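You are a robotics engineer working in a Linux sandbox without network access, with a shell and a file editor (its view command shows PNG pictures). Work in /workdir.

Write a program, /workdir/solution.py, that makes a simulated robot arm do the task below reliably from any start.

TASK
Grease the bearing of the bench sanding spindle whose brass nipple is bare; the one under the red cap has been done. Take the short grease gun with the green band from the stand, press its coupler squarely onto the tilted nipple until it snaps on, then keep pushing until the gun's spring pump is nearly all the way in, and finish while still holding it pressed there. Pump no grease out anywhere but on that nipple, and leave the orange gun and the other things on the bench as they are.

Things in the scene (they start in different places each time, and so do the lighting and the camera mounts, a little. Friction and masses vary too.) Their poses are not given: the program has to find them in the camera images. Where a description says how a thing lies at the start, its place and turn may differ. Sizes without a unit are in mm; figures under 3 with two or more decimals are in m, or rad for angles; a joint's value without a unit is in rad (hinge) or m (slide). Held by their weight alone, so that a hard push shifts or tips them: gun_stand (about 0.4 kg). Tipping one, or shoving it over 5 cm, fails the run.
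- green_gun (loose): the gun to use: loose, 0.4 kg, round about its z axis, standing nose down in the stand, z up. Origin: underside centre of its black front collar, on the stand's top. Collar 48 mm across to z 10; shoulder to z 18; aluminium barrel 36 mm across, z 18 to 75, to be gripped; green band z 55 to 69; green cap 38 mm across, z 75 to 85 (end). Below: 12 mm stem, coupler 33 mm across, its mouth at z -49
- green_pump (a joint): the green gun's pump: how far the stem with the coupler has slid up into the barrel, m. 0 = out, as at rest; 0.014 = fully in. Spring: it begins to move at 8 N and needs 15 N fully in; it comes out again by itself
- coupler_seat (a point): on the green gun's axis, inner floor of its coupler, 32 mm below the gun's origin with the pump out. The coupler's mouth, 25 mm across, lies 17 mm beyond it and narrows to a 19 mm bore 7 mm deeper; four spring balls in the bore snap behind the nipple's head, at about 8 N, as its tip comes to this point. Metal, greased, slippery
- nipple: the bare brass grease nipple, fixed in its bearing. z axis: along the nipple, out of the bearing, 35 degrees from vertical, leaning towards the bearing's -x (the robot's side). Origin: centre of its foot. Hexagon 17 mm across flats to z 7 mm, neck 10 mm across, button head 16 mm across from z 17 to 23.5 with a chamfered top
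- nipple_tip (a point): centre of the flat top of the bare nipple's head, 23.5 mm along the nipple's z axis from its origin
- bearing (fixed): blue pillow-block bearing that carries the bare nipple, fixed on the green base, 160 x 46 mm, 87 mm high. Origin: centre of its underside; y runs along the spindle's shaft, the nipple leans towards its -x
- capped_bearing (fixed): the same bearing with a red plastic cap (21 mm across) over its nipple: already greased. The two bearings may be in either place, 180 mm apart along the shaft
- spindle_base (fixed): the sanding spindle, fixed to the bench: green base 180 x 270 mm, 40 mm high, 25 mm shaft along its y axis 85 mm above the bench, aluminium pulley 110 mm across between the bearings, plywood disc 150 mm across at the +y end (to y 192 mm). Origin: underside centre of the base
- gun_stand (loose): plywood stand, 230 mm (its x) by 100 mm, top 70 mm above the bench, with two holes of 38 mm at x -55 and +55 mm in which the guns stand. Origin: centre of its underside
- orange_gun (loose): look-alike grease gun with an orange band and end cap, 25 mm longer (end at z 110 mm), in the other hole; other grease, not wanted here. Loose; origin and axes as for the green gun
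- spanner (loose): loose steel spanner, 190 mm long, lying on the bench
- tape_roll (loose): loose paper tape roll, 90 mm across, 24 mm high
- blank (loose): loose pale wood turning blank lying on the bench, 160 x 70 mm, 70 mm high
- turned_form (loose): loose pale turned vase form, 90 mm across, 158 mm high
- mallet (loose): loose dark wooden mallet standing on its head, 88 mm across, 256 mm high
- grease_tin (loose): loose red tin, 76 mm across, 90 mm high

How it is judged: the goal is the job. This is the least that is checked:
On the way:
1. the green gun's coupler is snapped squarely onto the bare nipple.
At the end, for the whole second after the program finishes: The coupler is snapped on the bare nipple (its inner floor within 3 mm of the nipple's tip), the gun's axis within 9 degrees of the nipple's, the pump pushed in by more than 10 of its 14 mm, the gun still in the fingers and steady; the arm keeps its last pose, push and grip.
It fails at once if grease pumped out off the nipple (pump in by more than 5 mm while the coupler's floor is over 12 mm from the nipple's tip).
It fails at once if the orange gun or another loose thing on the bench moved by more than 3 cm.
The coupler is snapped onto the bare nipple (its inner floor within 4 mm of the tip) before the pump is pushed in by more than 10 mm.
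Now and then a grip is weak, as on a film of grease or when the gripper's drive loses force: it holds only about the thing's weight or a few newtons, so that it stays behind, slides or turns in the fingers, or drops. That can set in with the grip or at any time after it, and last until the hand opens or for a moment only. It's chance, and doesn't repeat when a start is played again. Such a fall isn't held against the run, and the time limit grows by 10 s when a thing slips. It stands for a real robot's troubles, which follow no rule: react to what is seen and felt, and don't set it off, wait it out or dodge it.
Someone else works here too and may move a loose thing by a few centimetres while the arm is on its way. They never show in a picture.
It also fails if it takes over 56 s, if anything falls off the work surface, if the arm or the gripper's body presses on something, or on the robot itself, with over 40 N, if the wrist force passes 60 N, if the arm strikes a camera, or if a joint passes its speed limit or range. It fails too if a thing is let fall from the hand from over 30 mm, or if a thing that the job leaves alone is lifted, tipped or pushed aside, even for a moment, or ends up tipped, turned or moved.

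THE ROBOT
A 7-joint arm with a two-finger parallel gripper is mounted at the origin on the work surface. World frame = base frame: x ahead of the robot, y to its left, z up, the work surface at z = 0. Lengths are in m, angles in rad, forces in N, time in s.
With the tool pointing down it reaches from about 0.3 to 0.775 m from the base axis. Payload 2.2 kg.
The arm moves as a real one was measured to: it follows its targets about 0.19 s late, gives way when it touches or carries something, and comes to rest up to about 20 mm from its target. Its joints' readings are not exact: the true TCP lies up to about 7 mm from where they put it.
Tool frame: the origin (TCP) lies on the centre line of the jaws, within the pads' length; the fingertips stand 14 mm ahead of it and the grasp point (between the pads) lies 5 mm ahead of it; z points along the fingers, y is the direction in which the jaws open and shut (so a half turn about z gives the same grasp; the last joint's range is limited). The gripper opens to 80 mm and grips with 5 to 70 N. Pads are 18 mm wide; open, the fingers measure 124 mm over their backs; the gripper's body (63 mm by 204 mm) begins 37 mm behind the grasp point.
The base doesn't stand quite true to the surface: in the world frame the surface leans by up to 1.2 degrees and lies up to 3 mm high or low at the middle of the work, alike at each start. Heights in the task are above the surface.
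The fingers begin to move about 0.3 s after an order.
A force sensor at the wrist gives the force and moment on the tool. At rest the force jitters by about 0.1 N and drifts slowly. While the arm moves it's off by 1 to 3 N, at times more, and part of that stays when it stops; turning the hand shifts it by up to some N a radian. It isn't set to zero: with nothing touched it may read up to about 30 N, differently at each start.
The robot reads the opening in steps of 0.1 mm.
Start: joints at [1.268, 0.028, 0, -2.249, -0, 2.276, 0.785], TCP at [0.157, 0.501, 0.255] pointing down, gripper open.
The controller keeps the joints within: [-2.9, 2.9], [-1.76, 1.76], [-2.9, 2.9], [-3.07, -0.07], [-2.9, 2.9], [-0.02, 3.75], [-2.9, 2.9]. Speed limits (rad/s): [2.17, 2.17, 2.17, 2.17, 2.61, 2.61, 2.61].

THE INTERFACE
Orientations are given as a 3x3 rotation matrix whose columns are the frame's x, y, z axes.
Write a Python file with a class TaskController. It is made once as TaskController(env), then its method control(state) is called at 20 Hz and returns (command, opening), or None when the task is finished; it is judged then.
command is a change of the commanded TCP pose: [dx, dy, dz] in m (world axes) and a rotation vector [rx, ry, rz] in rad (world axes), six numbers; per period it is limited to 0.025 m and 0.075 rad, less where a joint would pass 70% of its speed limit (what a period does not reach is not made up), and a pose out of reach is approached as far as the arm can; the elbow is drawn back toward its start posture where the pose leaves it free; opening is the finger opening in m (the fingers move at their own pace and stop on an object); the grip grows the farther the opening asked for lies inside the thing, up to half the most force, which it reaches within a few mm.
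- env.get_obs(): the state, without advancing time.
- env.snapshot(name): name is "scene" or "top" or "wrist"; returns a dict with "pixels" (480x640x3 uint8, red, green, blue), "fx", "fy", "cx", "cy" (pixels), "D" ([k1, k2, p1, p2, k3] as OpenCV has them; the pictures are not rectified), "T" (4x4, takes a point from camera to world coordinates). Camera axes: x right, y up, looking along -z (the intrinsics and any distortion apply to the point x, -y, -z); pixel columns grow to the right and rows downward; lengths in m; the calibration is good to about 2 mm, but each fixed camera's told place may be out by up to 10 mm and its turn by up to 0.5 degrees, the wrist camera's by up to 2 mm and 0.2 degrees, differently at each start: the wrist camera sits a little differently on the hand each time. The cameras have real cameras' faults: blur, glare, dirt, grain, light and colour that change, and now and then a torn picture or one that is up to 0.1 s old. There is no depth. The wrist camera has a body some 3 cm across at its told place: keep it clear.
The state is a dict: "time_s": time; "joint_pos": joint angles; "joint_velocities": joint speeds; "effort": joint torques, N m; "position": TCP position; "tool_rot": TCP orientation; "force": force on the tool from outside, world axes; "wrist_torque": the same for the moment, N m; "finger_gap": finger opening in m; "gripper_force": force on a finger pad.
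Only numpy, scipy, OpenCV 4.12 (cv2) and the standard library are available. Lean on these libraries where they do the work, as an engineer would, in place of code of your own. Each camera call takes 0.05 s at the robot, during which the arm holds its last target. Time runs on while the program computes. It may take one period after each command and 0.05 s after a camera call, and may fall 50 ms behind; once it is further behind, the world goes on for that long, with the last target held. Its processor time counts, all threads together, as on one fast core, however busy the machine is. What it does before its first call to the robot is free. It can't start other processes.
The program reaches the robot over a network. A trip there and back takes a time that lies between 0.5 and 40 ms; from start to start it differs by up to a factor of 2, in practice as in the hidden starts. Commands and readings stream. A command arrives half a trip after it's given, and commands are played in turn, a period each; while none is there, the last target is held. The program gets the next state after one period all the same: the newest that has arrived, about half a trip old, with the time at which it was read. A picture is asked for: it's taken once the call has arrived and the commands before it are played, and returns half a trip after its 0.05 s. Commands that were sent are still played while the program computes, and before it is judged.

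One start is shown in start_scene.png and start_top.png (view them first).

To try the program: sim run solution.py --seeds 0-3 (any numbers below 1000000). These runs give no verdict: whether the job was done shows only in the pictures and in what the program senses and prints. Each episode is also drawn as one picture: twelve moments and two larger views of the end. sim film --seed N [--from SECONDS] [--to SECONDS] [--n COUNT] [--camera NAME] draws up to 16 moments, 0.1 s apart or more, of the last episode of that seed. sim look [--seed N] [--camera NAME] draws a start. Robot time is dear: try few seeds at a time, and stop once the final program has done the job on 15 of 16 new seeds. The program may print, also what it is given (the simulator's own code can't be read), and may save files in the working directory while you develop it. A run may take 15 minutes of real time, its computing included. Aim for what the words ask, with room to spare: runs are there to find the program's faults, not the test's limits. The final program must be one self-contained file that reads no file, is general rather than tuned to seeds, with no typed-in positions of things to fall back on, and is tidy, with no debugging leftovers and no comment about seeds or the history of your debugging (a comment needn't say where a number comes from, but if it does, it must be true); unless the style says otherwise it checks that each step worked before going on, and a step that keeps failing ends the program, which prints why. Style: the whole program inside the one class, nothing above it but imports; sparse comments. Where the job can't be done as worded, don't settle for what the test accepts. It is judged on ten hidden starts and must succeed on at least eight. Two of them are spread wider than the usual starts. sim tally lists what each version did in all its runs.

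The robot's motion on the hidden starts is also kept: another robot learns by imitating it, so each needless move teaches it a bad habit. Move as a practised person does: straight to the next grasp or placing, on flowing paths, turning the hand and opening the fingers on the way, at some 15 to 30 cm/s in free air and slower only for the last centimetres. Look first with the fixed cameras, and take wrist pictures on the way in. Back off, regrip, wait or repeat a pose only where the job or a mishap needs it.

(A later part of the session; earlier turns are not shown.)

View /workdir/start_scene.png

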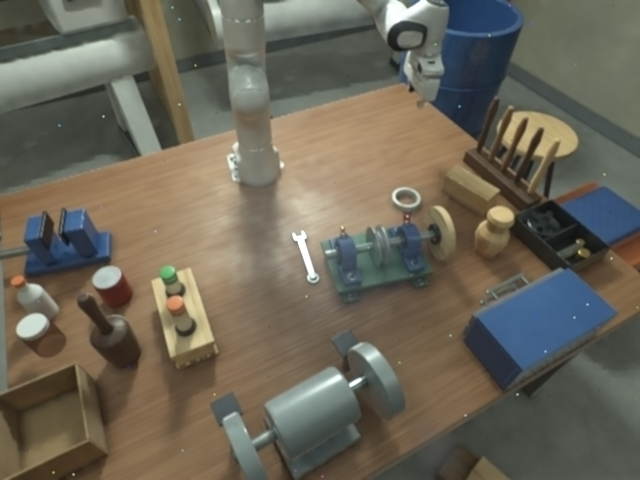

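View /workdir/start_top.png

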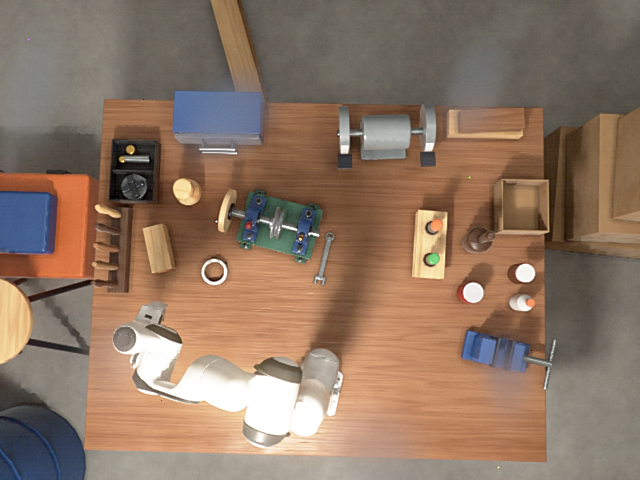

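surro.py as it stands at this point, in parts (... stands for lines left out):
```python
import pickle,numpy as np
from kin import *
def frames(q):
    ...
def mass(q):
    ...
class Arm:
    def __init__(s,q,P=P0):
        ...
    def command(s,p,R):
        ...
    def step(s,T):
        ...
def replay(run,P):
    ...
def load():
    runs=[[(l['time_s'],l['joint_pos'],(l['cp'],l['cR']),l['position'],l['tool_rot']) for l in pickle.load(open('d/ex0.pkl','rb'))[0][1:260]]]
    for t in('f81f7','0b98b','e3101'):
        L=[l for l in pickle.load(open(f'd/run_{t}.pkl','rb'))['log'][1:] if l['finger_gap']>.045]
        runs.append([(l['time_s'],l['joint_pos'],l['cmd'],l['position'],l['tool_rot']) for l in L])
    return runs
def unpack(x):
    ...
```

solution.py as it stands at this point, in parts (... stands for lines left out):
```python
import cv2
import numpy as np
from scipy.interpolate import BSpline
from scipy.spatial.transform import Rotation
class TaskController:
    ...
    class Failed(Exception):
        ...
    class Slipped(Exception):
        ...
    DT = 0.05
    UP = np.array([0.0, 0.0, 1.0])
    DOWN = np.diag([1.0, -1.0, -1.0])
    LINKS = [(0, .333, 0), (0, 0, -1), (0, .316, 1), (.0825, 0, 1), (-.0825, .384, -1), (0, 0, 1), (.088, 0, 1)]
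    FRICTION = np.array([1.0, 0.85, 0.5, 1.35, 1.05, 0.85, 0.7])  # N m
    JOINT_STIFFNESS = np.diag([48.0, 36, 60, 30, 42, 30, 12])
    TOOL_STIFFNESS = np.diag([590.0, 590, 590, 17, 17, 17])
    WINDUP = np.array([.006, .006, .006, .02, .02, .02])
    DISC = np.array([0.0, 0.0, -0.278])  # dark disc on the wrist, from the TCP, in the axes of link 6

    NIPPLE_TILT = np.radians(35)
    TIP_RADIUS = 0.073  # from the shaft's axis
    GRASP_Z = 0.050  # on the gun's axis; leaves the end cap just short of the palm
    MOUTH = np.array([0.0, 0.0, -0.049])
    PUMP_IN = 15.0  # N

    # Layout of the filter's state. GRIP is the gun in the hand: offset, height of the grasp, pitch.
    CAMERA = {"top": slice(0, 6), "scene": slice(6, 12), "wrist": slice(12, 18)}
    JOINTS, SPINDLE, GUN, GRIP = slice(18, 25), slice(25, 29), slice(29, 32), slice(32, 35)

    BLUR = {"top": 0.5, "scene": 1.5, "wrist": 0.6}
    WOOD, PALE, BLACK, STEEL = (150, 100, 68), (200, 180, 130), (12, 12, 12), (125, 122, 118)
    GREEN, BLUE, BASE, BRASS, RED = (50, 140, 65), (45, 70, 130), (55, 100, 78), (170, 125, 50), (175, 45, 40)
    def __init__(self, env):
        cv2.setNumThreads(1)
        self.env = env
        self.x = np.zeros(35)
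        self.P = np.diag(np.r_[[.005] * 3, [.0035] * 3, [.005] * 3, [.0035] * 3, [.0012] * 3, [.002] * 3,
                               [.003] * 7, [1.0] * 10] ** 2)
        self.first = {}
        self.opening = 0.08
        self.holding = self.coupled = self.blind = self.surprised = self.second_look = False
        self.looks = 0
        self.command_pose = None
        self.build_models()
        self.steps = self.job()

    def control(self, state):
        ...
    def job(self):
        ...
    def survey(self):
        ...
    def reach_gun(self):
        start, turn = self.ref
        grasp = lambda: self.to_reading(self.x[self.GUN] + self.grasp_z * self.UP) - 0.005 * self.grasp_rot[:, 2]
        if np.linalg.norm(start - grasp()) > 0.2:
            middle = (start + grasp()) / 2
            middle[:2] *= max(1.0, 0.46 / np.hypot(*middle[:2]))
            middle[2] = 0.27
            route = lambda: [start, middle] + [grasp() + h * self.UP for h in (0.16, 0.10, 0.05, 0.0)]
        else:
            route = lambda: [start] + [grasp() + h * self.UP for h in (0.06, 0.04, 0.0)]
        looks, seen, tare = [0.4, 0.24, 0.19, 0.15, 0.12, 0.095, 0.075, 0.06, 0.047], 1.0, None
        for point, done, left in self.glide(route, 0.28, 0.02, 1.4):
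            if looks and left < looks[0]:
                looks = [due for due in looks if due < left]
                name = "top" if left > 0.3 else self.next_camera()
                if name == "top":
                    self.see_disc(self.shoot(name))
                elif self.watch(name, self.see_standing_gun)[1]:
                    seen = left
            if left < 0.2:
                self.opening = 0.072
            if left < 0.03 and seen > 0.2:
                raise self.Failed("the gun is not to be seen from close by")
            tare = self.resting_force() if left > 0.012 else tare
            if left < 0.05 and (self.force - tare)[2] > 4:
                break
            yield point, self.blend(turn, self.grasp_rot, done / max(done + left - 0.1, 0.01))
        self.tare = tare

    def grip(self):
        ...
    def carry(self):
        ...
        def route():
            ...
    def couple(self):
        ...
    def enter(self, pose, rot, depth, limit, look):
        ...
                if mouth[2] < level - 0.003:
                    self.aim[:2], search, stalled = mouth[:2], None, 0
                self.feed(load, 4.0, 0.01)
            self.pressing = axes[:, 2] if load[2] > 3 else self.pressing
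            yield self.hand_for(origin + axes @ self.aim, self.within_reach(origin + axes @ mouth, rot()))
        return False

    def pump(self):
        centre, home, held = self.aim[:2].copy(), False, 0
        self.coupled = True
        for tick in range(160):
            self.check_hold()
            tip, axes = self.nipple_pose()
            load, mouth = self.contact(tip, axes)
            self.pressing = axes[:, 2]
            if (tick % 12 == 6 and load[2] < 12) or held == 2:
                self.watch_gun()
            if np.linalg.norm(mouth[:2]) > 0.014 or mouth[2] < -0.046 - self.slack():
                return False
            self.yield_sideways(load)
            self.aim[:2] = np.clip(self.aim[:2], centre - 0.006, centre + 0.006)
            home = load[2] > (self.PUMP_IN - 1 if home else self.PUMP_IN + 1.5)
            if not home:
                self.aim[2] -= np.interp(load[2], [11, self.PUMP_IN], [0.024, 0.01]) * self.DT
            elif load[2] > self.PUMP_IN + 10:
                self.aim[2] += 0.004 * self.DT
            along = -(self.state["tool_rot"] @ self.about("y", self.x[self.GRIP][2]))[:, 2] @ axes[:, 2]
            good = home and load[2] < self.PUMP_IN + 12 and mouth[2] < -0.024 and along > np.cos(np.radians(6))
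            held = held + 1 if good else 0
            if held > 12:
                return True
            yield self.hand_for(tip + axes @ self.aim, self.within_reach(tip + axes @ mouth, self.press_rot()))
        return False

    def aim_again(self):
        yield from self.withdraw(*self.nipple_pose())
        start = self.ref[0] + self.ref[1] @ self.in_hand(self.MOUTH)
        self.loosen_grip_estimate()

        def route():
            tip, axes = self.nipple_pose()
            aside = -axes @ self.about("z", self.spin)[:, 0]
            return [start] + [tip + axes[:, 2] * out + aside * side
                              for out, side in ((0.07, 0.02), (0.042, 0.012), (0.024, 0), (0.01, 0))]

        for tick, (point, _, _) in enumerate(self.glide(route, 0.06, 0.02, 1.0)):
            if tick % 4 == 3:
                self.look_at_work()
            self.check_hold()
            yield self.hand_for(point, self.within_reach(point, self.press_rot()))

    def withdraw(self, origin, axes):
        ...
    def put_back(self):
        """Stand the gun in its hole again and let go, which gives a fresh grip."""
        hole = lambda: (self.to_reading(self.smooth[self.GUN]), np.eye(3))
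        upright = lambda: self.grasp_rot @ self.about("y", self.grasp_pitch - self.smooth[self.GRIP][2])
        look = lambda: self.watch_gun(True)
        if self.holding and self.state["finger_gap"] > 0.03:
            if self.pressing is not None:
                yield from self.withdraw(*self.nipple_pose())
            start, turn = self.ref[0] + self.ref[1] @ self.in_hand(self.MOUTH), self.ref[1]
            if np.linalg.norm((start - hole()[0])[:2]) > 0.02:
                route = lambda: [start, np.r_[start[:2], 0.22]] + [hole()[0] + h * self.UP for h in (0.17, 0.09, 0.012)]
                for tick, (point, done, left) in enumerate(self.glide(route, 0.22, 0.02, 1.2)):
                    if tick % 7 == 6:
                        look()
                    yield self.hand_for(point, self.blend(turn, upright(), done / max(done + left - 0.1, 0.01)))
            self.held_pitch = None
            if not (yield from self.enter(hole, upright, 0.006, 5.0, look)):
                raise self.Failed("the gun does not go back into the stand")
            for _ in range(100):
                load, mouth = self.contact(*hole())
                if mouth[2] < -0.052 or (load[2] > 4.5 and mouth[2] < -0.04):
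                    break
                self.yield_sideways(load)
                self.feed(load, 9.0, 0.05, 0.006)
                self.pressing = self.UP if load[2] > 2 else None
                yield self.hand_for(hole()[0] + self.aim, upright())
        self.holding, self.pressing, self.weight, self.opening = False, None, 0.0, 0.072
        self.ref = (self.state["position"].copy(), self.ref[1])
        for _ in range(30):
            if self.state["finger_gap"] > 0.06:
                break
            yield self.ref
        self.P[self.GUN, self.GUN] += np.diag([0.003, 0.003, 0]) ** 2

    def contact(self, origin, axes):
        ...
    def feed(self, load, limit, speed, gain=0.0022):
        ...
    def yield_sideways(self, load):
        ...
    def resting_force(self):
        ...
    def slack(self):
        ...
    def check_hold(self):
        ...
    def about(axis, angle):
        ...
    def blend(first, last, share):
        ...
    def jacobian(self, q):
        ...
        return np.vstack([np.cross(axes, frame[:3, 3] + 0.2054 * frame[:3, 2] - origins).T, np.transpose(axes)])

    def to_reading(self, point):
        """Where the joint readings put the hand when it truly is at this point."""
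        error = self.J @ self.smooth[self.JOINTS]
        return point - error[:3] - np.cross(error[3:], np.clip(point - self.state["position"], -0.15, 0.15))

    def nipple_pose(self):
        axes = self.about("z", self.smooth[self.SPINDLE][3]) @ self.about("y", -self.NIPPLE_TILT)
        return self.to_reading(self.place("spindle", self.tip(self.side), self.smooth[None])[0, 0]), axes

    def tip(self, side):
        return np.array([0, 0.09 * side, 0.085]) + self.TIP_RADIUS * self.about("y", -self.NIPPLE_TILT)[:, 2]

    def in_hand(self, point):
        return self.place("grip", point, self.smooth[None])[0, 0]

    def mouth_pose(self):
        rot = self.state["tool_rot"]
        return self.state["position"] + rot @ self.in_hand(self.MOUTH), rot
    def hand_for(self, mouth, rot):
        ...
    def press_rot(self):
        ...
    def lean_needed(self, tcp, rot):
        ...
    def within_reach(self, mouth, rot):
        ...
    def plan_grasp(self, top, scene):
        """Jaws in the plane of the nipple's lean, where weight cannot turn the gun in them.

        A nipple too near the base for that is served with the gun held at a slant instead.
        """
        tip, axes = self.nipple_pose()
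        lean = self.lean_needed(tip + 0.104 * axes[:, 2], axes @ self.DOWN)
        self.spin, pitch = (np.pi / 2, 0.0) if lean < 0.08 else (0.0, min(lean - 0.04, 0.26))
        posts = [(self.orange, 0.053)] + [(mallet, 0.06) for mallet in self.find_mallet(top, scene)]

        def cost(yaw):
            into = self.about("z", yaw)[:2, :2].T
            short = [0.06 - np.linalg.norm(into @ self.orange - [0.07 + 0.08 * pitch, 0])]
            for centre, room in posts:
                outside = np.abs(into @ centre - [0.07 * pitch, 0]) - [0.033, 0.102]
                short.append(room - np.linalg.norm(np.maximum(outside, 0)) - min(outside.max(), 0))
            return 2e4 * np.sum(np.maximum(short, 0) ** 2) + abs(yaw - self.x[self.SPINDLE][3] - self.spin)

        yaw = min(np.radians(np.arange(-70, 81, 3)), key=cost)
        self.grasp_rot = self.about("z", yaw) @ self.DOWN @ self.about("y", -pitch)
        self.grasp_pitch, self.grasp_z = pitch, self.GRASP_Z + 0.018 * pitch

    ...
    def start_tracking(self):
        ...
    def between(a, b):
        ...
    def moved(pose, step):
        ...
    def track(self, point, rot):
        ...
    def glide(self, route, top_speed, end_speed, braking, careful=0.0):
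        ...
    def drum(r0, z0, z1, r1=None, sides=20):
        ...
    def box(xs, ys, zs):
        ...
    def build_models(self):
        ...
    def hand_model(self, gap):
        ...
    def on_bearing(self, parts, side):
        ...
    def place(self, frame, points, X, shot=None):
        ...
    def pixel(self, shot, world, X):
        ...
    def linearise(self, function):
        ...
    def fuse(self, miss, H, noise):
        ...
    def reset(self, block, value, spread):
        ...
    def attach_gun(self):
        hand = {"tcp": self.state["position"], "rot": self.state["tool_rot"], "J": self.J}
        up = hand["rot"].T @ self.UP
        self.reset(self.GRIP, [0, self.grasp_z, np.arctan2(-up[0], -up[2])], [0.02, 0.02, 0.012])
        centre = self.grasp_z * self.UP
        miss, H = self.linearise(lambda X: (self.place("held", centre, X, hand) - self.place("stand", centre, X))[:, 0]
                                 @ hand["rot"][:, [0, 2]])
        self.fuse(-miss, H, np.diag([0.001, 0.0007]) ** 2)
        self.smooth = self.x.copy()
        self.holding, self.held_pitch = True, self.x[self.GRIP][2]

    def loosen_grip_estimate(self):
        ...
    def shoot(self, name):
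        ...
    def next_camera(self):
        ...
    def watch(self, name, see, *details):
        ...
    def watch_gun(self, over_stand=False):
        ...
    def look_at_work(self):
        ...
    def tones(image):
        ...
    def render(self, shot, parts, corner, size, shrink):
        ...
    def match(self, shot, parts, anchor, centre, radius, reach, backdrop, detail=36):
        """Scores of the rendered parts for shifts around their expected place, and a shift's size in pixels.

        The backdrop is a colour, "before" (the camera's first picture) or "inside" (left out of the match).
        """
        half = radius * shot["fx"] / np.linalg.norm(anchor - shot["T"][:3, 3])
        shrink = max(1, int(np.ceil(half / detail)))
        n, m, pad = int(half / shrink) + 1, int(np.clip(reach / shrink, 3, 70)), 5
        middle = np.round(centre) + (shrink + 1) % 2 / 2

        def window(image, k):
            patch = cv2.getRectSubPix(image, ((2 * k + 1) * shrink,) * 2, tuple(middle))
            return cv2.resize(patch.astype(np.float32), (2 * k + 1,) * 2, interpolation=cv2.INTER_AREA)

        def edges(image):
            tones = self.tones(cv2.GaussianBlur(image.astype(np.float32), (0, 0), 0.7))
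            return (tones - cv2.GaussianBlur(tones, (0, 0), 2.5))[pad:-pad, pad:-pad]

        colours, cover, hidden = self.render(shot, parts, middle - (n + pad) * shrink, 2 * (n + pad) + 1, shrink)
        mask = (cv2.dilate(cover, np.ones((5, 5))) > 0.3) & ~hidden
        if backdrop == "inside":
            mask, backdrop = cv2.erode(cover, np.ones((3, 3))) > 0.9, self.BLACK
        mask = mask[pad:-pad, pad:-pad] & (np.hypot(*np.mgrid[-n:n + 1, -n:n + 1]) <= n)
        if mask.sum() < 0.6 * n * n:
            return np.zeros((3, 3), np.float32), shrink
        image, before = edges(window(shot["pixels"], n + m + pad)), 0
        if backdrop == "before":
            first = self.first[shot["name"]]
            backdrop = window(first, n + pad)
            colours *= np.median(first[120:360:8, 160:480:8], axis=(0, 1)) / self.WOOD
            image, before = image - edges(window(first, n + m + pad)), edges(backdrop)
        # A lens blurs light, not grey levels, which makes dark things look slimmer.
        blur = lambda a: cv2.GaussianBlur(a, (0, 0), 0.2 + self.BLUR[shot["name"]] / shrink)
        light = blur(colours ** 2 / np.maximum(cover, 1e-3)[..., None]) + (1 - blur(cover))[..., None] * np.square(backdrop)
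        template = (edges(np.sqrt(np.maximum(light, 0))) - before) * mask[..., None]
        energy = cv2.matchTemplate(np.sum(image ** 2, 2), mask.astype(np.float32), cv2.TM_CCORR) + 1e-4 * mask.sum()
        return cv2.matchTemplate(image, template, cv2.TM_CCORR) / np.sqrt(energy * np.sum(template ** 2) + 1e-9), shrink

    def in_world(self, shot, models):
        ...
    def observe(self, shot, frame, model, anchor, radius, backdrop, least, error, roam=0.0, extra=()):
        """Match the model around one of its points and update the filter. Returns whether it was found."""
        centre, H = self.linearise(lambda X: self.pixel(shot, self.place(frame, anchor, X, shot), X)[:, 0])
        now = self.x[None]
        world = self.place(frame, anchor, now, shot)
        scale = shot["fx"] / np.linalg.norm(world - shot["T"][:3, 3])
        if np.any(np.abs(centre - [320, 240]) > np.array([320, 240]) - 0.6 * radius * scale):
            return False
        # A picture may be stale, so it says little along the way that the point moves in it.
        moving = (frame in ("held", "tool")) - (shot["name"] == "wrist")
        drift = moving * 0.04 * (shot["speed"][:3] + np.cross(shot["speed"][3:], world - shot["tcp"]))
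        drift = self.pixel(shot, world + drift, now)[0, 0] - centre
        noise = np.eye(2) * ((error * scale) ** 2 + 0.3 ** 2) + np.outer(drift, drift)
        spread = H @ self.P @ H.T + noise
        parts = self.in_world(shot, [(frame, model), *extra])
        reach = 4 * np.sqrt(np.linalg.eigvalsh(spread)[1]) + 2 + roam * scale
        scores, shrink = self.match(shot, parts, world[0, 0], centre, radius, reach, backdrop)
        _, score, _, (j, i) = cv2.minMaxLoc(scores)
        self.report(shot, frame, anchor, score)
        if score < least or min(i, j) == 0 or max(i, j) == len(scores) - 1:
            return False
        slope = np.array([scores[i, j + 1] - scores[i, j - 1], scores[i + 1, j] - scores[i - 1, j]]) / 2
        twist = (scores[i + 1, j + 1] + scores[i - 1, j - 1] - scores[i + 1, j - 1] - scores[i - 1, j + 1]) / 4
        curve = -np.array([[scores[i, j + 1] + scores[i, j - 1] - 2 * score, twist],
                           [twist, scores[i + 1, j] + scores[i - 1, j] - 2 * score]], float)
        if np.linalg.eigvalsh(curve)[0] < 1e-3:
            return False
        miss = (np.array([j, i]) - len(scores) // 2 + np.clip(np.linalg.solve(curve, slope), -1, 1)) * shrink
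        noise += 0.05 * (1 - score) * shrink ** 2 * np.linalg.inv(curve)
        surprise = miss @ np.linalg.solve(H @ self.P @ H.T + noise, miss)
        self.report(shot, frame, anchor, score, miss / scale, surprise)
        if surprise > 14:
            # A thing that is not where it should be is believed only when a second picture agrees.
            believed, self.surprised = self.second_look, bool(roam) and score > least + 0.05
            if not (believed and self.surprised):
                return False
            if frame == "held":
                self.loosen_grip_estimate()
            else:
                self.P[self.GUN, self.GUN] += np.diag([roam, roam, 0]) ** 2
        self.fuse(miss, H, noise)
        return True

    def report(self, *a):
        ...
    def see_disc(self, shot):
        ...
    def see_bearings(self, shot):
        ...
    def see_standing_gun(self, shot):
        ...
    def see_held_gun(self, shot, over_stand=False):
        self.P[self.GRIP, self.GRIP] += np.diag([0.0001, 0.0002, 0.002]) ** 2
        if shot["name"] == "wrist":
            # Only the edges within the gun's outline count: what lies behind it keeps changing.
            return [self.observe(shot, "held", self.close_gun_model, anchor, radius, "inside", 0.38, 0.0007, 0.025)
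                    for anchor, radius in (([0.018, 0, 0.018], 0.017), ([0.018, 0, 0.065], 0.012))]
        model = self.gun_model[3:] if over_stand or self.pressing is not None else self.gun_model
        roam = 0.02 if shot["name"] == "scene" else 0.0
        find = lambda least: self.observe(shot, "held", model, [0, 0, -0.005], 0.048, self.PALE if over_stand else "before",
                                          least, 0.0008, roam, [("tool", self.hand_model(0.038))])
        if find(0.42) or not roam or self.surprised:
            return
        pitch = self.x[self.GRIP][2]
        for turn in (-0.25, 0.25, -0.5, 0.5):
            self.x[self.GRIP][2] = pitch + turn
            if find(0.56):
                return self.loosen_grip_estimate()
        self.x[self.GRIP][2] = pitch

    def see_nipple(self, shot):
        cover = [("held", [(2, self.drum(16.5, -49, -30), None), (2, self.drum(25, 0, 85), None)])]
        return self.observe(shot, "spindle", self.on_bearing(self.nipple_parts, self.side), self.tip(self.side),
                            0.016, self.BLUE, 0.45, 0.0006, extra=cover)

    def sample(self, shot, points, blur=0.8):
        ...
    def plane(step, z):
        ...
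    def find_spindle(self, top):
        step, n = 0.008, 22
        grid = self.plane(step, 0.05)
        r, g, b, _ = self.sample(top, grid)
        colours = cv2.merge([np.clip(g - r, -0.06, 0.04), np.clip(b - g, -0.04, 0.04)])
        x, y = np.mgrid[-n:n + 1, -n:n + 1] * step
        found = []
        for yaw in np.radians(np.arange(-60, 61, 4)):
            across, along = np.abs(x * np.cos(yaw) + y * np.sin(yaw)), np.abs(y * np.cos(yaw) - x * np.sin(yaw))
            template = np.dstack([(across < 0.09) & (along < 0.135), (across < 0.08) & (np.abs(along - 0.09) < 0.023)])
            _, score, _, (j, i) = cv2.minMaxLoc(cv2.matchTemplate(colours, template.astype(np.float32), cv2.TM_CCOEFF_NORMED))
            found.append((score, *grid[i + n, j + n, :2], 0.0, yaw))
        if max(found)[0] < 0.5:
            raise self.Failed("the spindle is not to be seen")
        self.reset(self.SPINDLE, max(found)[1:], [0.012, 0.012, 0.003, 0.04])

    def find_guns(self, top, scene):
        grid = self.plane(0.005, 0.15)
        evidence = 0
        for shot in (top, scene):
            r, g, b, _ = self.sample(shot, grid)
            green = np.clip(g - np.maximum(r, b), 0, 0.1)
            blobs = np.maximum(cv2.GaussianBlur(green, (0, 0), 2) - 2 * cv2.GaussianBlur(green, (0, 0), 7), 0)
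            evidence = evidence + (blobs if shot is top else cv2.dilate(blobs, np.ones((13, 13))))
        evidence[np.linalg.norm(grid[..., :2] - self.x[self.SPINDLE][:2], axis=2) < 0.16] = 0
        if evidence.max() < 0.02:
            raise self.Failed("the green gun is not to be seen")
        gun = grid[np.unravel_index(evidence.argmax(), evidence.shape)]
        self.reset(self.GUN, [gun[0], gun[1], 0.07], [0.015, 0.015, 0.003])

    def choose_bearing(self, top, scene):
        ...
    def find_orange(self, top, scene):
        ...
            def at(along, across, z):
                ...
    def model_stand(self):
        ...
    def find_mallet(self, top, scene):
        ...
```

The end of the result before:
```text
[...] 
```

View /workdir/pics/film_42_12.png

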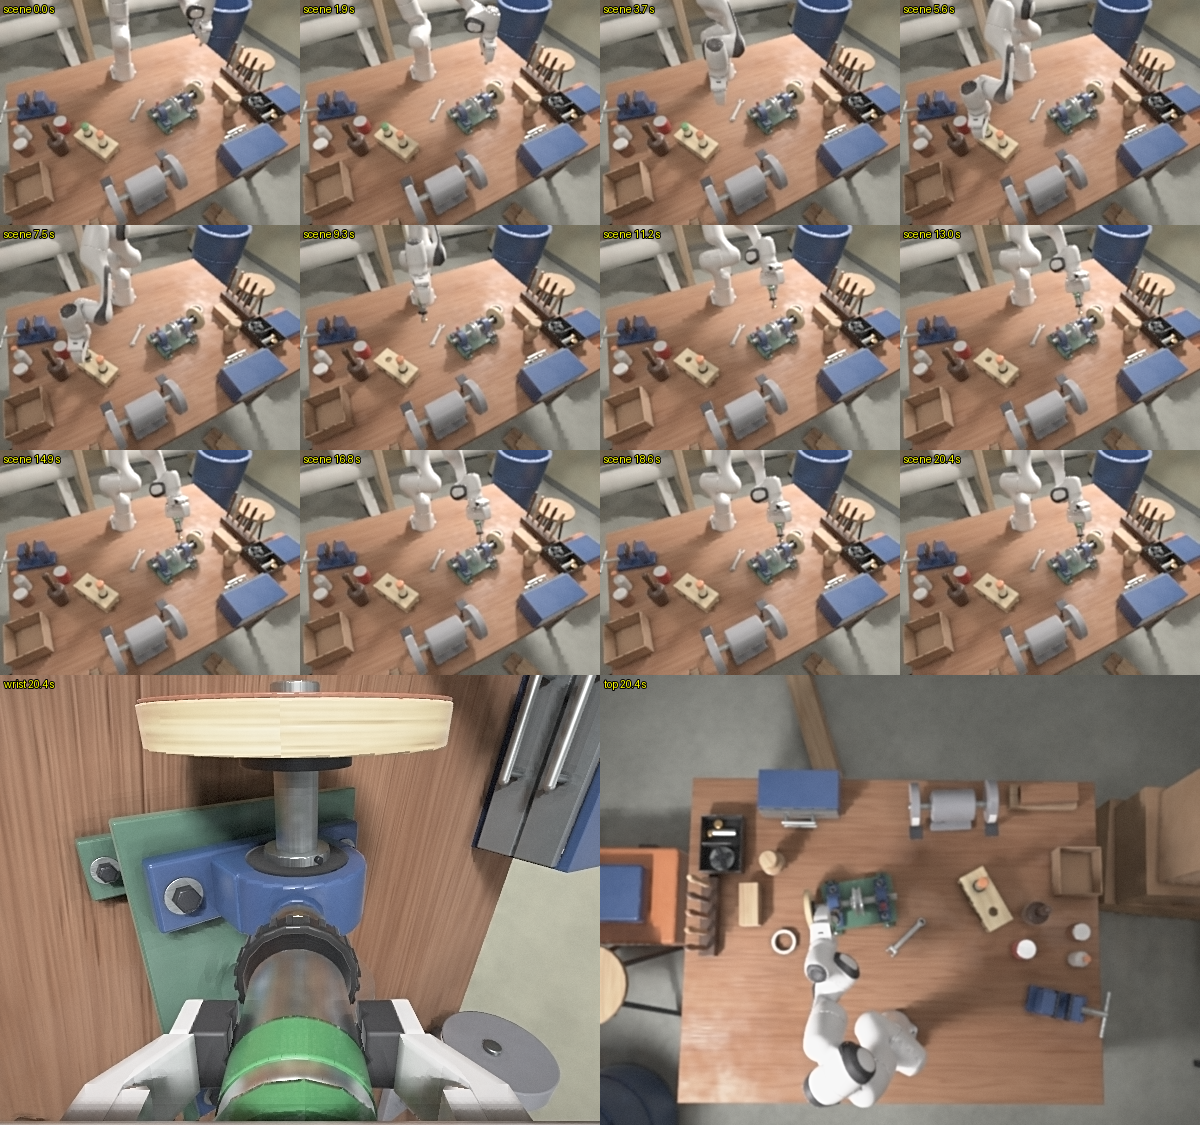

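```bash
cd /workdir; cat > calib.py <<'E'
import pickle,glob,numpy as np,sys
from solution import TaskController as TC
np.set_printoptions(precision=1,suppress=True,linewidth=220,floatmode='fixed')
c=TC(None);P0=np.sqrt(np.diag(c.P))
TOUCH=('e3101','23e43','4d288','e58f3','60dc5') if len(sys.argv)<2 else ()
R=[]
for f in sorted(glob.glob('d/run_*')):
    d=pickle.load(open(f,'rb'));d['tag']=f[6:-4];d.pop('shots');L=d['log']
    if abs(L[-1]['x'][33]-.049)>.006: continue
    h=lambda l:dict(tcp=l['position'],rot=l['tool_rot'],J=c.jacobian(l['joint_pos']))
    d['g']=h(next(l for l in L if l['phase']=='carry'));pp=[l for l in L if l['phase']=='pump']
    t0=np.mean([l['force'] for l in L if l['phase']=='enter'][:4],0);F=np.array([(l['force']-t0)@l['axes'][:,2] for l in pp])
    k=np.where(F<5)[0][-1];k=k+np.argmax(F[k:]>10.5);d['e']=h(pp[k]);d['stroke']=(np.mean(F[k-2:k+3])-8.3)/500;R.append(d)
names=['dx','dy','dz','tipx','tipz','z0','sx','sy']+['q%d'%i for i in range(7)]+['sst_u','sst_v','ssp_u','ssp_v','she_u','she_v','tsp_u','tsp_v','seat','palm','wst_v','wband','wsh']
NS=len(names);SP=np.array([5,5,8,3,3,3,12,12]+[4]*7+[2]*8+[2,1,1.5,1,1])/1000
def res(d,X,S):
    n=len(X);r=[];s={k:S[:,i] for i,k in enumerate(names)};Z=0*S[:,0]
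    for sh,fr,an,z,N,k in d['ev']:
        nm=sh['name'];w=c.place(fr,an,X,sh);b=np.zeros((n,2))
        if fr=='tool': w=w+(S[:,:3]@c.about('z',np.pi/4-sh['q7']).T@sh['rot'].T)[:,None]
        if fr=='spindle' and nm=='wrist': w=w+tipoff(X,s)
        key=nm[0]+fr[:2]
        if key+'_u' in s:b=np.c_[s[key+'_u'],s[key+'_v']]
        if key=='wst':b=np.c_[Z,s['wst_v']]
        if key=='whe':b=np.c_[Z,s['wband' if an[2]>.04 else 'wsh']]
        sc=sh['fx']/np.linalg.norm(w[0,0]-sh['T'][:3,3])
        r.append((c.pixel(sh,w,X)[:,0]+b*sc-z)@np.linalg.inv(np.linalg.cholesky(N)).T)
    r.append(X[:,:18]/P0[:18]);r.append((X[:,18:25]-S[:,8:15])/QS)
    pl=lambda x,y:s['z0']+s['sx']*(x-.55)+s['sy']*y
    r.append(np.c_[X[:,27]-pl(X[:,25],X[:,26]),X[:,31]-.07-pl(X[:,29],X[:,30])]/.0003)
    g=[0,0,.05];r.append((c.place('held',g,X,d['g'])-c.place('stand',g,X))[:,0]@d['g']['rot']/[.001,.002,.0005])
    up=(c.place('held',[0,0,1.05],X,d['g'])-c.place('held',g,X,d['g']))[:,0]-np.c_[-s['sx'],-s['sy'],Z+1];r.append(up@d['g']['rot'][:,:1]/.005)
    if d['tag'] in TOUCH:r.append(((X[:,33]-.048-s['palm'])/.0003)[:,None])
    ax=d['log'][-1]['axes'];m=(c.place('held',c.MOUTH,X,d['e'])-c.place('spindle',c.tip(d['side']),X)-tipoff(X,s))[:,0]@ax
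    r.append(np.c_[m[:,:2]/.001,(m[:,2]+.017+d['stroke']+s['seat'])/.0007]);return np.hstack(r)
def tipoff(X,s):return np.c_[s['tipx']*np.cos(X[:,28]),s['tipx']*np.sin(X[:,28]),s['tipz']][:,None]
QS=.002
S=np.zeros(NS);Xs=[d['log'][-1]['x'].copy() for d in R]
for it in range(6):
    N=35*len(R)+NS;A=np.zeros((N,N));b=np.zeros(N);A[-NS:,-NS:]+=np.diag(SP**-2.);b[-NS:]-=S/SP**2;chi=[]
    for i,d in enumerate(R):
        E=np.vstack([np.zeros(35+NS),1e-6*np.eye(35+NS)]);r=res(d,Xs[i]+E[:,:35],S+E[:,35:]);J=(r[1:]-r[0]).T/1e-6;w=1/np.sqrt(1+(r[0]/2)**2);ix=np.r_[35*i:35*i+35,N-NS:N]
        A[np.ix_(ix,ix)]+=J.T@(J*w[:,None]);b[ix]-=J.T@(w*r[0]);chi.append((r[0]**2).mean());d['r']=r[0]
    dx=np.linalg.solve(A,b);S+=dx[-NS:]
    for i in range(len(R)):Xs[i]+=dx[35*i:35*i+35]
sd=np.sqrt(np.diag(np.linalg.inv(A)))[-NS:]
print(' '.join(f'{k}={v*1000:.1f}±{e*1000:.1f}' for k,v,e in zip(names,S,sd)))
for d,X,ch in zip(R,Xs,chi):print(d['tag'],round(ch,2),'q',X[18:25]*1000,'wr',X[12:18]*1000,'grip',X[32:]*1000,'last',d['r'][-3:])
E
python3 calib.py
```

```text
dx=-1.5±0.6 dy=1.6±0.6 dz=-2.4±0.7 tipx=1.4±1.5 tipz=1.0±1.5 z0=-2.5±1.1 sx=-6.2±3.1 sy=6.7±2.9 q0=1.4±2.1 q1=2.8±1.1 q2=1.5±2.0 q3=-3.6±1.5 q4=14.0±2.1 q5=0.4±1.9 q6=-0.4±2.8 sst_u=0.0±1.1 sst_v=1.4±1.1 ssp_u=0.6±1.3 ssp_v=-2.3±1.4 she_u=-0.2±1.1 she_v=0.7±1.1 tsp_u=0.0±0.7 tsp_v=-0.2±1.4 seat=1.9±1.4 palm=-0.8±0.7 wst_v=-0.1±0.6 wband=-0.6±0.6 wsh=-0.0±0.4
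0b98b 0.29 q [ 1.6  2.8  1.6 -3.4 13.8 -0.3 -0.5] wr [-0.7 -0.1  0.4 -0.1  0.7  0.3] grip [-0.7 47.7  0.3] last [-0.3 -0.2  0.3]
23e43 0.12 q [ 0.9  3.7  0.8 -3.4 14.7  0.6 -0.4] wr [0.0 0.0 0.0 0.0 0.0 0.0] grip [-4.9 47.2 -7.1] last [-0.8  0.1 -0.7]
24b35 0.42 q [ 2.8  0.8  3.0 -3.1 14.8  0.4 -0.7] wr [-0.9 -0.7  0.7 -0.1  0.2  0.2] grip [ -5.6  51.7 190.0] last [ 2.1 -0.2  0.2]
4d288 0.24 q [ 2.2  3.2  2.2 -3.9 14.4  0.9 -0.1] wr [ 0.6  0.2  0.6  0.1  0.3 -0.2] grip [-3.2 47.3 -8.6] last [0.4 0.3 0.8]
59fc7 0.18 q [ 1.5  4.1  1.0 -3.4 14.7  0.3 -0.4] wr [1.3 0.5 0.0 0.3 1.3 0.5] grip [-0.5 47.8 -4.5] last [-1.1  0.1 -0.2]
60dc5 0.23 q [ 1.2  3.1  1.5 -3.5 14.1  0.9 -0.4] wr [-0.8  0.1 -0.7 -0.5 -0.8 -0.4] grip [-1.9 47.1 -1.6] last [ 0.4 -0.2 -0.5]
94b61 0.12 q [ 2.0  3.1  2.0 -3.8 14.2  0.9 -0.4] wr [-0.3  0.4  0.0  0.4  0.4  0.1] grip [ 1.5 47.9 -0.2] last [ 0.1 -0.1 -0.5]
e3101 0.17 q [ 1.0  2.7  1.1 -4.7 15.2  0.3 -0.3] wr [-0.0 -0.3  0.5  0.4 -0.8 -0.3] grip [-1.2 47.2 -7.5] last [0.1 1.3 0.1]
e58f3 0.18 q [ 0.9  2.7  1.3 -3.4 13.9  0.5 -0.4] wr [ 0.8  0.2 -0.7 -0.4 -1.1 -0.2] grip [-0.2 47.2  0.5] last [ 0.4 -0.9 -0.3]
e83c9 0.31 q [ 0.8  2.5  1.1 -4.4 14.2  0.0 -0.4] wr [0.0 0.0 0.0 0.0 0.0 0.0] grip [-1.6 47.5 -3.2] last [-0.4 -0.6  0.2]
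```

```bash
cd /workdir; sed -i 's/SP=np.array(\[5,5,8,3,3,3,12,12\]+\[4\]\*7+\[2\]\*8+\[2,1,1.5,1,1\])/SP=np.array([5,5,8,3,3,3,12,12]+[4,6,4,6,12,6,4]+[.01]*8+[.5,1,.01,.01,.01])/' calib.py; python3 calib.py
```

```text
dx=-1.6±0.5 dy=1.3±0.6 dz=-2.5±0.7 tipx=3.3±0.8 tipz=-2.4±1.0 z0=-1.4±0.9 sx=-8.0±3.0 sy=13.1±2.2 q0=0.9±2.1 q1=3.5±1.1 q2=2.9±2.0 q3=-2.1±1.5 q4=18.7±2.2 q5=0.0±1.9 q6=-1.7±2.6 sst_u=-0.0±0.0 sst_v=0.0±0.0 ssp_u=0.0±0.0 ssp_v=-0.0±0.0 she_u=-0.0±0.0 she_v=0.0±0.0 tsp_u=-0.0±0.0 tsp_v=-0.0±0.0 seat=0.3±0.5 palm=0.1±0.6 wst_v=-0.0±0.0 wband=-0.0±0.0 wsh=0.0±0.0
0b98b 0.33 q [ 1.0  3.3  2.9 -1.9 18.2 -0.6 -1.9] wr [-0.7 -0.1  0.4 -0.1  0.7  0.3] grip [-0.6 48.1 -2.8] last [-0.2 -0.3  0.4]
23e43 0.16 q [ 0.4  5.0  1.9 -1.7 19.3  0.5 -1.8] wr [0.0 0.0 0.0 0.0 0.0 0.0] grip [ -5.2  48.1 -10.7] last [-1.1  0.0 -1.1]
24b35 0.48 q [ 2.2  0.9  4.7 -1.1 18.7  0.2 -1.9] wr [-0.9 -0.9  1.0 -0.1 -0.0  0.0] grip [ -6.1  52.3 186.1] last [ 2.0 -0.6  0.2]
4d288 0.23 q [ 1.6  3.4  3.7 -2.2 18.8  0.4 -1.5] wr [ 0.6  0.1  0.5  0.1  0.1 -0.1] grip [ -3.4  48.2 -13.4] last [0.3 0.0 0.6]
59fc7 0.19 q [ 1.0  4.6  2.5 -2.0 18.9 -0.2 -1.8] wr [1.4 0.7 0.2 0.3 1.5 0.6] grip [-0.7 49.0 -6.0] last [-0.8 -0.2  0.2]
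60dc5 0.24 q [ 0.7  3.6  2.8 -2.0 18.4  0.2 -1.8] wr [-0.8  0.2 -0.5 -0.3 -0.6 -0.3] grip [-2.1 48.0 -5.0] last [ 0.1 -0.2 -0.4]
94b61 0.13 q [ 1.5  3.5  3.4 -2.3 18.5  0.2 -2.0] wr [-0.3  0.5  0.3  0.6  0.6  0.4] grip [ 1.4 48.8 -4.4] last [-0.3 -0.2 -0.5]
e3101 0.18 q [ 0.4  3.7  2.6 -3.7 19.6 -0.0 -1.6] wr [-0.0 -0.6  1.0  0.4 -0.8 -0.4] grip [-1.9 48.2 -8.1] last [0.3 1.0 0.2]
e58f3 0.18 q [ 0.3  3.2  2.7 -1.8 18.2  0.0 -1.8] wr [ 0.8  0.2 -0.3 -0.3 -1.1 -0.1] grip [-0.5 48.1 -1.8] last [ 0.4 -1.3 -0.3]
e83c9 0.3 q [ 0.2  3.7  2.3 -2.9 18.9 -0.2 -1.7] wr [0.0 0.0 0.0 0.0 0.0 0.0] grip [-2.3 48.4 -0.9] last [-0.7 -0.7 -0.1]
```

```bash
cd /workdir; python3 - <<'E'
s=open('solution.py').read()
def rep(a,b,n=1):
    global s
    assert s.count(a)==n,(s.count(a),a); s=s.replace(a,b)
def between(a,b,new):
    global s
    i=s.index(a);j=s.index(b,i); s=s[:i]+new+s[j:]
rep("    DISC = np.array([0.0, 0.0, -0.278])","""    JOINT_ERROR = [.001, .0035, .003, -.002, .0187, 0, -.0017]  # true angle less the reading, as calibrated
    BENCH = np.array([-0.008, 0.013, 0.003])  # height of the surface: slope in x, slope in y, at the base
    DISC = np.array([-0.0016, 0.0013, -0.2805])""")
rep("    TIP_RADIUS = 0.073  # from the shaft's axis\n","    TIP = np.array([-0.0386, 0.09, 0.1424])  # of the nipple on the +y bearing, in the spindle's frame\n")
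rep("GRASP_Z = 0.050","GRASP_Z = 0.0495")
between("        return np.array([0, 0.09 * side, 0.085]) +","    def in_hand","        return self.TIP * [1, side, 1]\n\n")
rep("[.003] * 7, [1.0] * 10] ** 2)\n","[.002] * 7, [1.0] * 10] ** 2)\n        self.x[self.JOINTS] = self.JOINT_ERROR\n")
rep("found.append((score, *grid[i + n, j + n, :2], 0.0, yaw))","x0, y0 = grid[i + n, j + n, :2]\n            found.append((score, x0, y0, self.BENCH @ [x0, y0, 1], yaw))")
rep("[0.012, 0.012, 0.003, 0.04]","[0.015, 0.015, 0.0012, 0.04]")
rep("[gun[0], gun[1], 0.07], [0.015, 0.015, 0.003]","[gun[0], gun[1], 0.07 + self.BENCH @ [gun[0], gun[1], 1]], [0.015, 0.015, 0.0012]")
rep('''    def nipple_pose(self):
        axes = self.about("z", self.smooth[self.SPINDLE][3]) @ self.about("y", -self.NIPPLE_TILT)
''','''    def level(self):
        """The bench's axes as the joint readings have them."""
        lean = np.array([self.BENCH[1], -self.BENCH[0], 0])
        return Rotation.from_rotvec(lean - self.J[3:] @ self.smooth[self.JOINTS]).as_matrix()

    def nipple_pose(self):
        axes = self.level() @ self.about("z", self.smooth[self.SPINDLE][3]) @ self.about("y", -self.NIPPLE_TILT)
''')
rep("yield point, self.blend(turn, self.grasp_rot,","yield point, self.blend(turn, self.level() @ self.grasp_rot,")
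rep("upright = lambda: self.grasp_rot @","upright = lambda: self.level() @ self.grasp_rot @")
rep('up = hand["rot"].T @ self.UP','up = hand["rot"].T @ self.level()[:, 2]')
rep("[0.02, 0.02, 0.012]","[0.02, 0.02, 0.008]")
between("        model = self.gun_model[3:] if over_stand","    def see_nipple",'''        whole = not over_stand and not self.coupled
        model, backdrop = self.gun_model[0 if whole else 3:], self.PALE if over_stand else "before"
        hand = [("tool", self.hand_model(0.038))]
        if shot["name"] == "top":
            return self.observe(shot, "held", model, [0, 0, -0.005], 0.045, backdrop, 0.5, 0.001, 0.0, hand)
        collar = lambda least: self.observe(shot, "held", model, [0, 0, 0.006], 0.036, backdrop, least, 0.0008, 0.02, hand)
        found = collar(0.45)
        if not found and not self.surprised and self.score > 0:
            pitch, least = self.x[self.GRIP][2], max(0.55, self.score + 0.15)
            for turn in (-0.3, 0.3, -0.6, 0.6, 0):
                self.x[self.GRIP][2] = pitch + turn
                if turn and collar(least):
                    self.loosen_grip_estimate()
                    break
        if whole:
            self.observe(shot, "held", model, [0, 0, -0.032], 0.027, backdrop, 0.45, 0.0012, 0.0, hand)

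''')
rep("        self.report(shot, frame, anchor, score)\n","        self.report(shot, frame, anchor, score)\n        self.score = score\n")
rep("        now = self.x[None]\n        world","        now, self.score = self.x[None], 0.0\n        world")
rep("if mask.sum() < 0.6 * n * n:","if mask.sum() < 0.5 * n * n:")
between("    def pump(self):","    def aim_again",'''    def pump(self):
        """Push until the pump is about a millimetre from its stop, then see that it stays there."""
        centre, seat, home, held = self.aim[:2].copy(), np.inf, False, 0
        self.coupled = True
        for tick in range(180):
            self.check_hold()
            tip, axes = self.nipple_pose()
            load, mouth = self.contact(tip, axes)
            self.pressing = axes[:, 2]
            if (tick % 12 == 6 and load[2] < 11) or held == 4:
                self.watch_gun()
            if np.linalg.norm(mouth[:2]) > 0.014 or mouth[2] < -0.043 - self.slack():
                return False
            self.yield_sideways(load)
            self.aim[:2] = np.clip(self.aim[:2], centre - 0.006, centre + 0.006)
            # The stroke is the travel since the spring took the load, as far as the force bears that out.
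            depth = axes[:, 2] @ self.state["position"]
            seat = depth if load[2] < 6 or tick == 0 else seat
            stroke = 0.014 if load[2] > 17.5 else min(seat - depth, (load[2] - 7.5) / 500)
            if not home:
                self.aim[2] -= np.interp(stroke, [0.004, 0.009], [0.024, 0.012]) * self.DT
                home, held = stroke > (0.0108 if held == 0 else 0.012), 0
            elif load[2] > 25:
                self.aim[2] += 0.004 * self.DT
            along = -(self.state["tool_rot"] @ self.about("y", self.x[self.GRIP][2]))[:, 2] @ axes[:, 2]
            held += home
            if held > 7 and stroke < 0.012:
                self.aim[2] -= 0.006 * self.DT
                held = 7
            if held > 14 and load[2] < 28 and mouth[2] < -0.022 and along > np.cos(np.radians(6)):
                return True
            yield self.hand_for(tip + axes @ self.aim, self.within_reach(tip + axes @ mouth, self.press_rot()))
        return False

''')
rep("home, held = stroke > (0.0108 if held == 0 else 0.012), 0","home = stroke > 0.0108")
rep("    PUMP_IN = 15.0  # N\n","")
open('solution.py','w').write(s)
E
cat > replay.py <<'E'
import pickle,glob,numpy as np,sys,time
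from multiprocessing import Pool
from solution import TaskController as TC
np.set_printoptions(precision=1,suppress=True,linewidth=220,floatmode='fixed')
class V(TC):
    def report(s,shot,frame,anchor,score,miss=None,sur=None):
        if miss is None:s.out.append(f"{shot['t']:.1f} {shot['name'][0]}{frame[:2]} {score:.2f}")
        else:s.out[-1]+=f" ({miss[0]*1000:.1f},{miss[1]*1000:.1f}) {sur:.0f}"
    def shoot(s,n):return s.q.pop(0)
def rp(d,blind):
    c=V(None);c.out=[];L=d['log'];S=d['shots'];c.state=L[0];c.start_tracking();c.q=[dict(s) for s in S[:3]];c.survey();c.grasp_z=.0495;c.grasp_pitch=d['grasp_pitch'];gun=None
    g=next(l for l in L if l['phase']=='carry')
    def at(l):c.state=l;c.J=c.jacobian(l['joint_pos']);c.smooth=c.x.copy()
    for s in S[3:]:
        if s['phase'] not in('reach_gun','carry'):break
        if s['phase']=='carry' and gun is None:
            at(g);gun=g['tool_rot'].T@(c.to_reading(c.x[c.GUN]+[0,0,.05])-g['position']);c.attach_gun()
        at(L[min(s['k'],len(L)-1)])
        if blind and s['name']=='wrist':continue
        c.surprised=False
        if s['phase']=='reach_gun':c.see_disc(s) if s['name']=='top' else c.see_standing_gun(s)
        else:
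            c.see_held_gun(s,c.state['position'][2]-g['position'][2]<.1 and np.linalg.norm(c.state['position']-g['position'])<.1)
            if s['name']=='wrist':c.see_nipple(s)
            if s['name']=='top':c.see_disc(s)
        c.second_look=c.surprised
    pp=[l for l in L if l['phase']=='pump'];t0=np.mean([l['force'] for l in L if l['phase']=='enter'][:4],0);F=np.array([(l['force']-t0)@l['axes'][:,2] for l in pp])
    k=np.where(F<5)[0][-1];k=k+np.argmax(F[k:]>10.5);at(pp[k]);tip,ax=c.nipple_pose()
    return gun*1000,(ax.T@(c.mouth_pose()[0]-tip)+[0,0,.017+(np.mean(F[k-2:k+3])-8.3)/500])*1000,c.x[c.GRIP]*[1e3,1e3,57.3],c.out
def job(f):
    d=pickle.load(open(f,'rb'))
    try: a,b=rp(d,0),rp(d,1)
    except Exception as e: return f+repr(e)
    return f"{f[6:-4]} lit {d['shots'][2]['pixels'].mean():3.0f} gun {a[0]} blind-lit {b[0]-a[0]} seat {a[1]} blind {b[1]} grip {a[2]} {b[2]}"+('\n'+' | '.join(a[3]) if len(sys.argv)>1 else '')
if __name__=='__main__':
    with Pool(4) as p:
        for r in p.map(job,[f'd/run_{t}.pkl' for t in sys.argv[1:]] or sorted(glob.glob('d/run_*'))):print(r)
E
export OMP_NUM_THREADS=1 OPENBLAS_NUM_THREADS=1; python3 replay.py; python3 replay.py e83c9 0b98b; python3 simpress.py
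```

```text
0b98b lit  22 gun [-0.2  1.2  3.2] blind-lit [-0.7  1.3 -0.1] seat [-0.6 -1.8 -0.2] blind [ 0.7 -0.0  0.0] grip [-1.3 48.9 -0.6] [-0.8 47.8 -0.1]
23e43 lit   0 gun [-5.1  2.9  4.4] blind-lit [0.0 0.0 0.0] seat [-1.9  0.8 -1.3] blind [-1.9  0.8 -1.3] grip [-4.4 48.2 -0.6] [-4.4 48.2 -0.6]
24b35 lit 115 gun [-3.1  1.6  5.1] blind-lit [ 1.0  1.0 -0.2] seat [ 2.8 -0.8  0.3] blind [ 3.4 -1.0  1.3] grip [-4.4 51.3 10.7] [-3.4 49.7 11.2]
4d288 lit  31 gun [-2.1 -0.6  2.9] blind-lit [ 0.6 -0.9 -0.0] seat [ 0.7 -0.5  0.8] blind [-0.4  0.6  1.0] grip [-3.4 48.3 -0.9] [-2.0 48.3 -0.6]
59fc7 lit 112 gun [-1.0 -0.8  4.7] blind-lit [ 0.4 -0.9  0.1] seat [-0.8 -0.5  0.2] blind [-0.6 -0.4  0.3] grip [-0.7 48.5 -0.4] [ 1.0 48.5 -0.3]
60dc5 lit  93 gun [-2.3  0.3  3.4] blind-lit [-0.8 -0.3  0.0] seat [ 0.4 -1.0 -0.7] blind [ 0.4 -1.2 -0.6] grip [-2.4 47.0 -0.4] [-2.4 46.7 -0.5]
94b61 lit 111 gun [0.2 1.0 4.1] blind-lit [-0.1  0.3  0.1] seat [-0.1 -1.1 -1.8] blind [ 1.4 -2.6 -1.6] grip [ 1.4 48.2 -0.4] [ 0.8 48.1 -0.4]
e3101 lit 104 gun [-2.4 -0.9  4.1] blind-lit [-0.5 -0.8  0.1] seat [0.9 1.5 0.1] blind [1.2 1.8 0.5] grip [-1.7 48.1 -0.4] [-2.2 47.3 -0.3]
e58f3 lit  82 gun [-1.0 -0.7  3.8] blind-lit [ 0.3  0.2 -0.0] seat [ 0.9 -3.1 -0.1] blind [ 1.0 -3.1 -0.2] grip [-0.7 47.6 -0.3] [-0.4 47.8 -0.4]
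e83c9 lit   0 gun [-4.3 -1.6  3.4] blind-lit [0.0 0.0 0.0] seat [-3.6 -5.3  1.3] blind [-3.6 -5.3  1.3] grip [-4.3 48.5 -0.2] [-4.3 48.5 -0.2]
e83c9 lit   0 gun [-4.3 -1.6  3.4] blind-lit [0.0 0.0 0.0] seat [-3.6 -5.3  1.3] blind [-3.6 -5.3  1.3] grip [-4.3 48.5 -0.2] [-4.3 48.5 -0.2]
0.0 tto 0.59 (-9.4,-6.3) 2 | 0.0 tsp 0.67 (10.0,1.0) 0 | 0.0 tsp 0.63 (0.4,2.5) 0 | 0.0 tst 0.89 (10.1,3.0) 0 | 0.0 ssp 0.52 (3.8,10.0) 2 | 0.0 ssp 0.31 (-4.3,2.0) 1 | 0.0 sst 0.68 (-0.6,2.9) 1 | 3.3 tto 0.80 (-3.4,1.0) 0 | 3.9 tto 0.85 (-3.1,0.3) 0 | 4.1 sst 0.69 (-0.2,0.3) 0 | 4.3 tto 0.81 (-3.3,0.3) 0 | 4.5 sst 0.69 (-0.1,0.2) 0 | 4.6 tto 0.81 (-1.9,0.2) 0 | 4.7 sst 0.69 (0.0,0.2) 0 | 4.8 tto 0.79 (-0.9,0.2) 0 | 5.0 sst 0.71 (-0.2,0.1) 0 | 7.3 she 0.82 (1.9,-0.2) 1 | 7.5 she 0.76 (-0.2,-2.0) 0 | 8.1 she 0.65 (-1.5,-1.1) 0 | 8.1 she 0.63 (-1.7,-1.0) 0 | 9.7 the 0.00 | 9.7 tto 0.77 (-1.4,0.5) 0 | 10.0 she 0.78 (-8.6,5.3) 2 | 10.0 she 0.65 (-8.7,2.6) 1 | 10.2 the 0.00 | 10.2 tto 0.73 (-1.1,0.2) 0 | 10.3 she 0.71 (-1.3,2.0) 1 | 10.3 she 0.64 (-1.7,0.4) 0 | 10.4 the 0.83 (-1.6,0.2) 0 | 10.4 tto 0.70 (-0.7,0.6) 0 | 10.6 she 0.72 (-1.4,1.4) 0 | 10.6 she 0.66 (-1.3,-0.8) 0 | 10.7 the 0.89 (-1.1,-0.4) 0 | 10.7 tto 0.69 (-0.2,0.5) 0 | 10.8 she 0.71 (-2.8,-0.5) 1 | 10.8 she 0.67 (-2.2,-3.0) 1 | 11.0 the 0.86 (-0.7,0.9) 0 | 11.0 tto 0.62 (0.3,1.3) 0 | 11.1 she 0.70 (-0.1,0.6) 0 | 11.1 she 0.57 (-0.8,-2.6) 1 | 11.4 the 0.89 (0.3,0.5) 0 | 11.4 tto 0.65 (0.5,-0.5) 0
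0b98b lit  22 gun [-0.2  1.2  3.2] blind-lit [-0.7  1.3 -0.1] seat [-0.6 -1.8 -0.2] blind [ 0.7 -0.0  0.0] grip [-1.3 48.9 -0.6] [-0.8 47.8 -0.1]
0.0 tto 0.78 (8.6,-0.9) 1 | 0.0 tsp 0.64 (-9.3,-2.8) 0 | 0.0 tsp 0.63 (-1.0,-2.4) 0 | 0.0 tst 0.81 (-4.6,-1.9) 0 | 0.0 ssp 0.53 (4.4,1.2) 0 | 0.0 ssp 0.53 (-2.9,0.4) 0 | 0.0 sst 0.48 (1.5,2.2) 1 | 2.6 tto 0.80 (-1.1,-0.8) 0 | 3.2 sst 0.49 (0.6,0.6) 0 | 3.4 wst 0.58 (-3.4,-1.0) 0 | 3.6 tto 0.84 (1.9,-0.3) 0 | 3.7 wst 0.48 (-3.9,-0.7) 0 | 3.9 sst 0.50 (-0.0,0.1) 0 | 4.0 wst 0.44 (-2.8,0.3) 1 | 4.2 tto 0.77 (1.4,-0.9) 0 | 4.3 wst 0.39 | 6.7 whe 0.42 (1.6,3.6) 7 | 6.7 whe 0.38 (-0.4,-2.4) 4 | 6.8 she 0.68 (1.3,1.1) 0 | 7.4 whe 0.17 | 7.4 whe 0.41 (-0.1,-2.4) 6 | 8.5 she 0.71 (2.1,-2.0) 0 | 8.5 she 0.74 (1.7,-2.0) 0 | 8.8 whe 0.15 | 8.8 whe 0.35 | 8.9 the 0.00 | 8.9 tto 0.74 (7.3,-3.7) 2 | 9.1 whe 0.13 | 9.1 whe 0.31 | 9.1 wsp 0.64 (2.7,-2.6) 2 | 9.2 she 0.67 (0.9,-1.0) 0 | 9.2 she 0.62 (0.2,-2.4) 1 | 9.4 whe 0.21 | 9.4 whe 0.31 | 9.4 wsp 0.60 (-0.1,-0.7) 0 | 9.5 the 0.00 | 9.5 tto 0.67 (1.0,0.1) 0 | 9.7 whe 0.19 | 9.7 whe 0.33 | 9.7 wsp 0.39 | 9.8 she 0.70 (0.2,-0.4) 0 | 9.8 she 0.57 (-0.3,-1.8) 0 | 9.9 whe 0.13 | 9.9 whe 0.33 | 9.9 wsp 0.38 | 10.2 the 0.00 | 10.2 tto 0.69 (0.6,-0.1) 0
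At 16.1 s: the coupler is not on the nipple; aiming again
At 14.7 s: the coupler is not on the nipple; aiming again
At 22.4 s: the coupler is not on the nipple; aiming again
At 30.0 s: the coupler is not on the nipple; aiming again
Stopped at 32.3 s: the coupler does not go onto the nipple
0 [ 2.0 -2.0  0.0] t 11.0-15.4 peak 20 pump 14.3 rim 0.0 [ 1.3 -0.5 19.4] ang 0.2 1.5707963267948966
1 [ 2.0 -2.0  0.0] t 10.9-13.9 peak 17 pump 14.1 rim 0.0 [ 0.9 -1.5 16.7] ang 0.0 1.5707963267948966
2 [ 2.0 -2.0  0.0] t 12.4-16.0 peak 17 pump 14.1 rim 0.0 [ 0.7 -0.9 16.6] ang 0.2 1.5707963267948966
3 [ 2.0 -2.0  0.0] t 10.1-12.6 peak 44 pump 13.6 rim 0.0 [ 2.2 -1.1 14.8] ang 0.5 1.5707963267948966
4 [ 2.0 -2.0  0.0] t 10.8-13.8 peak 18 pump 14.1 rim 0.0 [ 0.8 -1.2 16.9] ang 0.1 1.5707963267948966
5 [ 2.0 -2.0  0.0] t 10.4-13.3 peak 24 pump 14.5 rim 0.0 [-0.3 -0.6 22.6] ang 0.1 1.5707963267948966
6 [ 2.0 -2.0  0.0] t 10.1-12.8 peak 23 pump 14.2 rim 0.0 [ 0.9 -1.0 18.8] ang 0.8 0.0
7 [ 2.0 -2.0  0.0] t 11.2-14.3 peak 18 pump 14.1 rim 0.0 [ 0.9 -1.2 15.9] ang 0.1 1.5707963267948966
0 [9.0 0.0 2.0] t 10.9-17.9 peak 21 pump 14.2 rim 1.0 [ 0.5 -0.7 18.3] ang 0.2 1.5707963267948966
1 [ 4.9  7.6 -2.0] t 11.0-17.6 peak 20 pump 14.3 rim 1.0 [ 0.4 -1.4 19.6] ang 0.1 1.5707963267948966
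2 [-3.7  8.2  2.0] t 12.2-20.2 peak 22 pump 14.3 rim 0.9 [-0.1 -0.1 19.0] ang 0.2 1.5707963267948966
3 [-8.9  1.3 -2.0] t 10.2-18.5 peak 20 pump 14.3 rim 1.0 [ 0.3  0.6 19.0] ang 0.2 1.5707963267948966
4 [-5.9 -6.8  2.0] t 10.6-25.2 peak 23 pump 14.3 rim 1.3 [-0.5 -0.6 20.3] ang 0.3 1.5707963267948966
5 [ 2.6 -8.6 -2.0] t 10.5-16.5 peak 25 pump 14.5 rim 1.8 [-1.3 -1.3 22.2] ang 0.3 1.5707963267948966
6 [ 8.6 -2.5  2.0] t 10.1-32.3 peak 9 pump 0.0 rim 2.3 [0.0 0.0 0.0] ang 5.9 0.0
7 [ 6.8  5.9 -2.0] t 11.3-18.1 peak 19 pump 14.2 rim 0.9 [-0.1 -0.3 18.2] ang 0.0 1.5707963267948966
```

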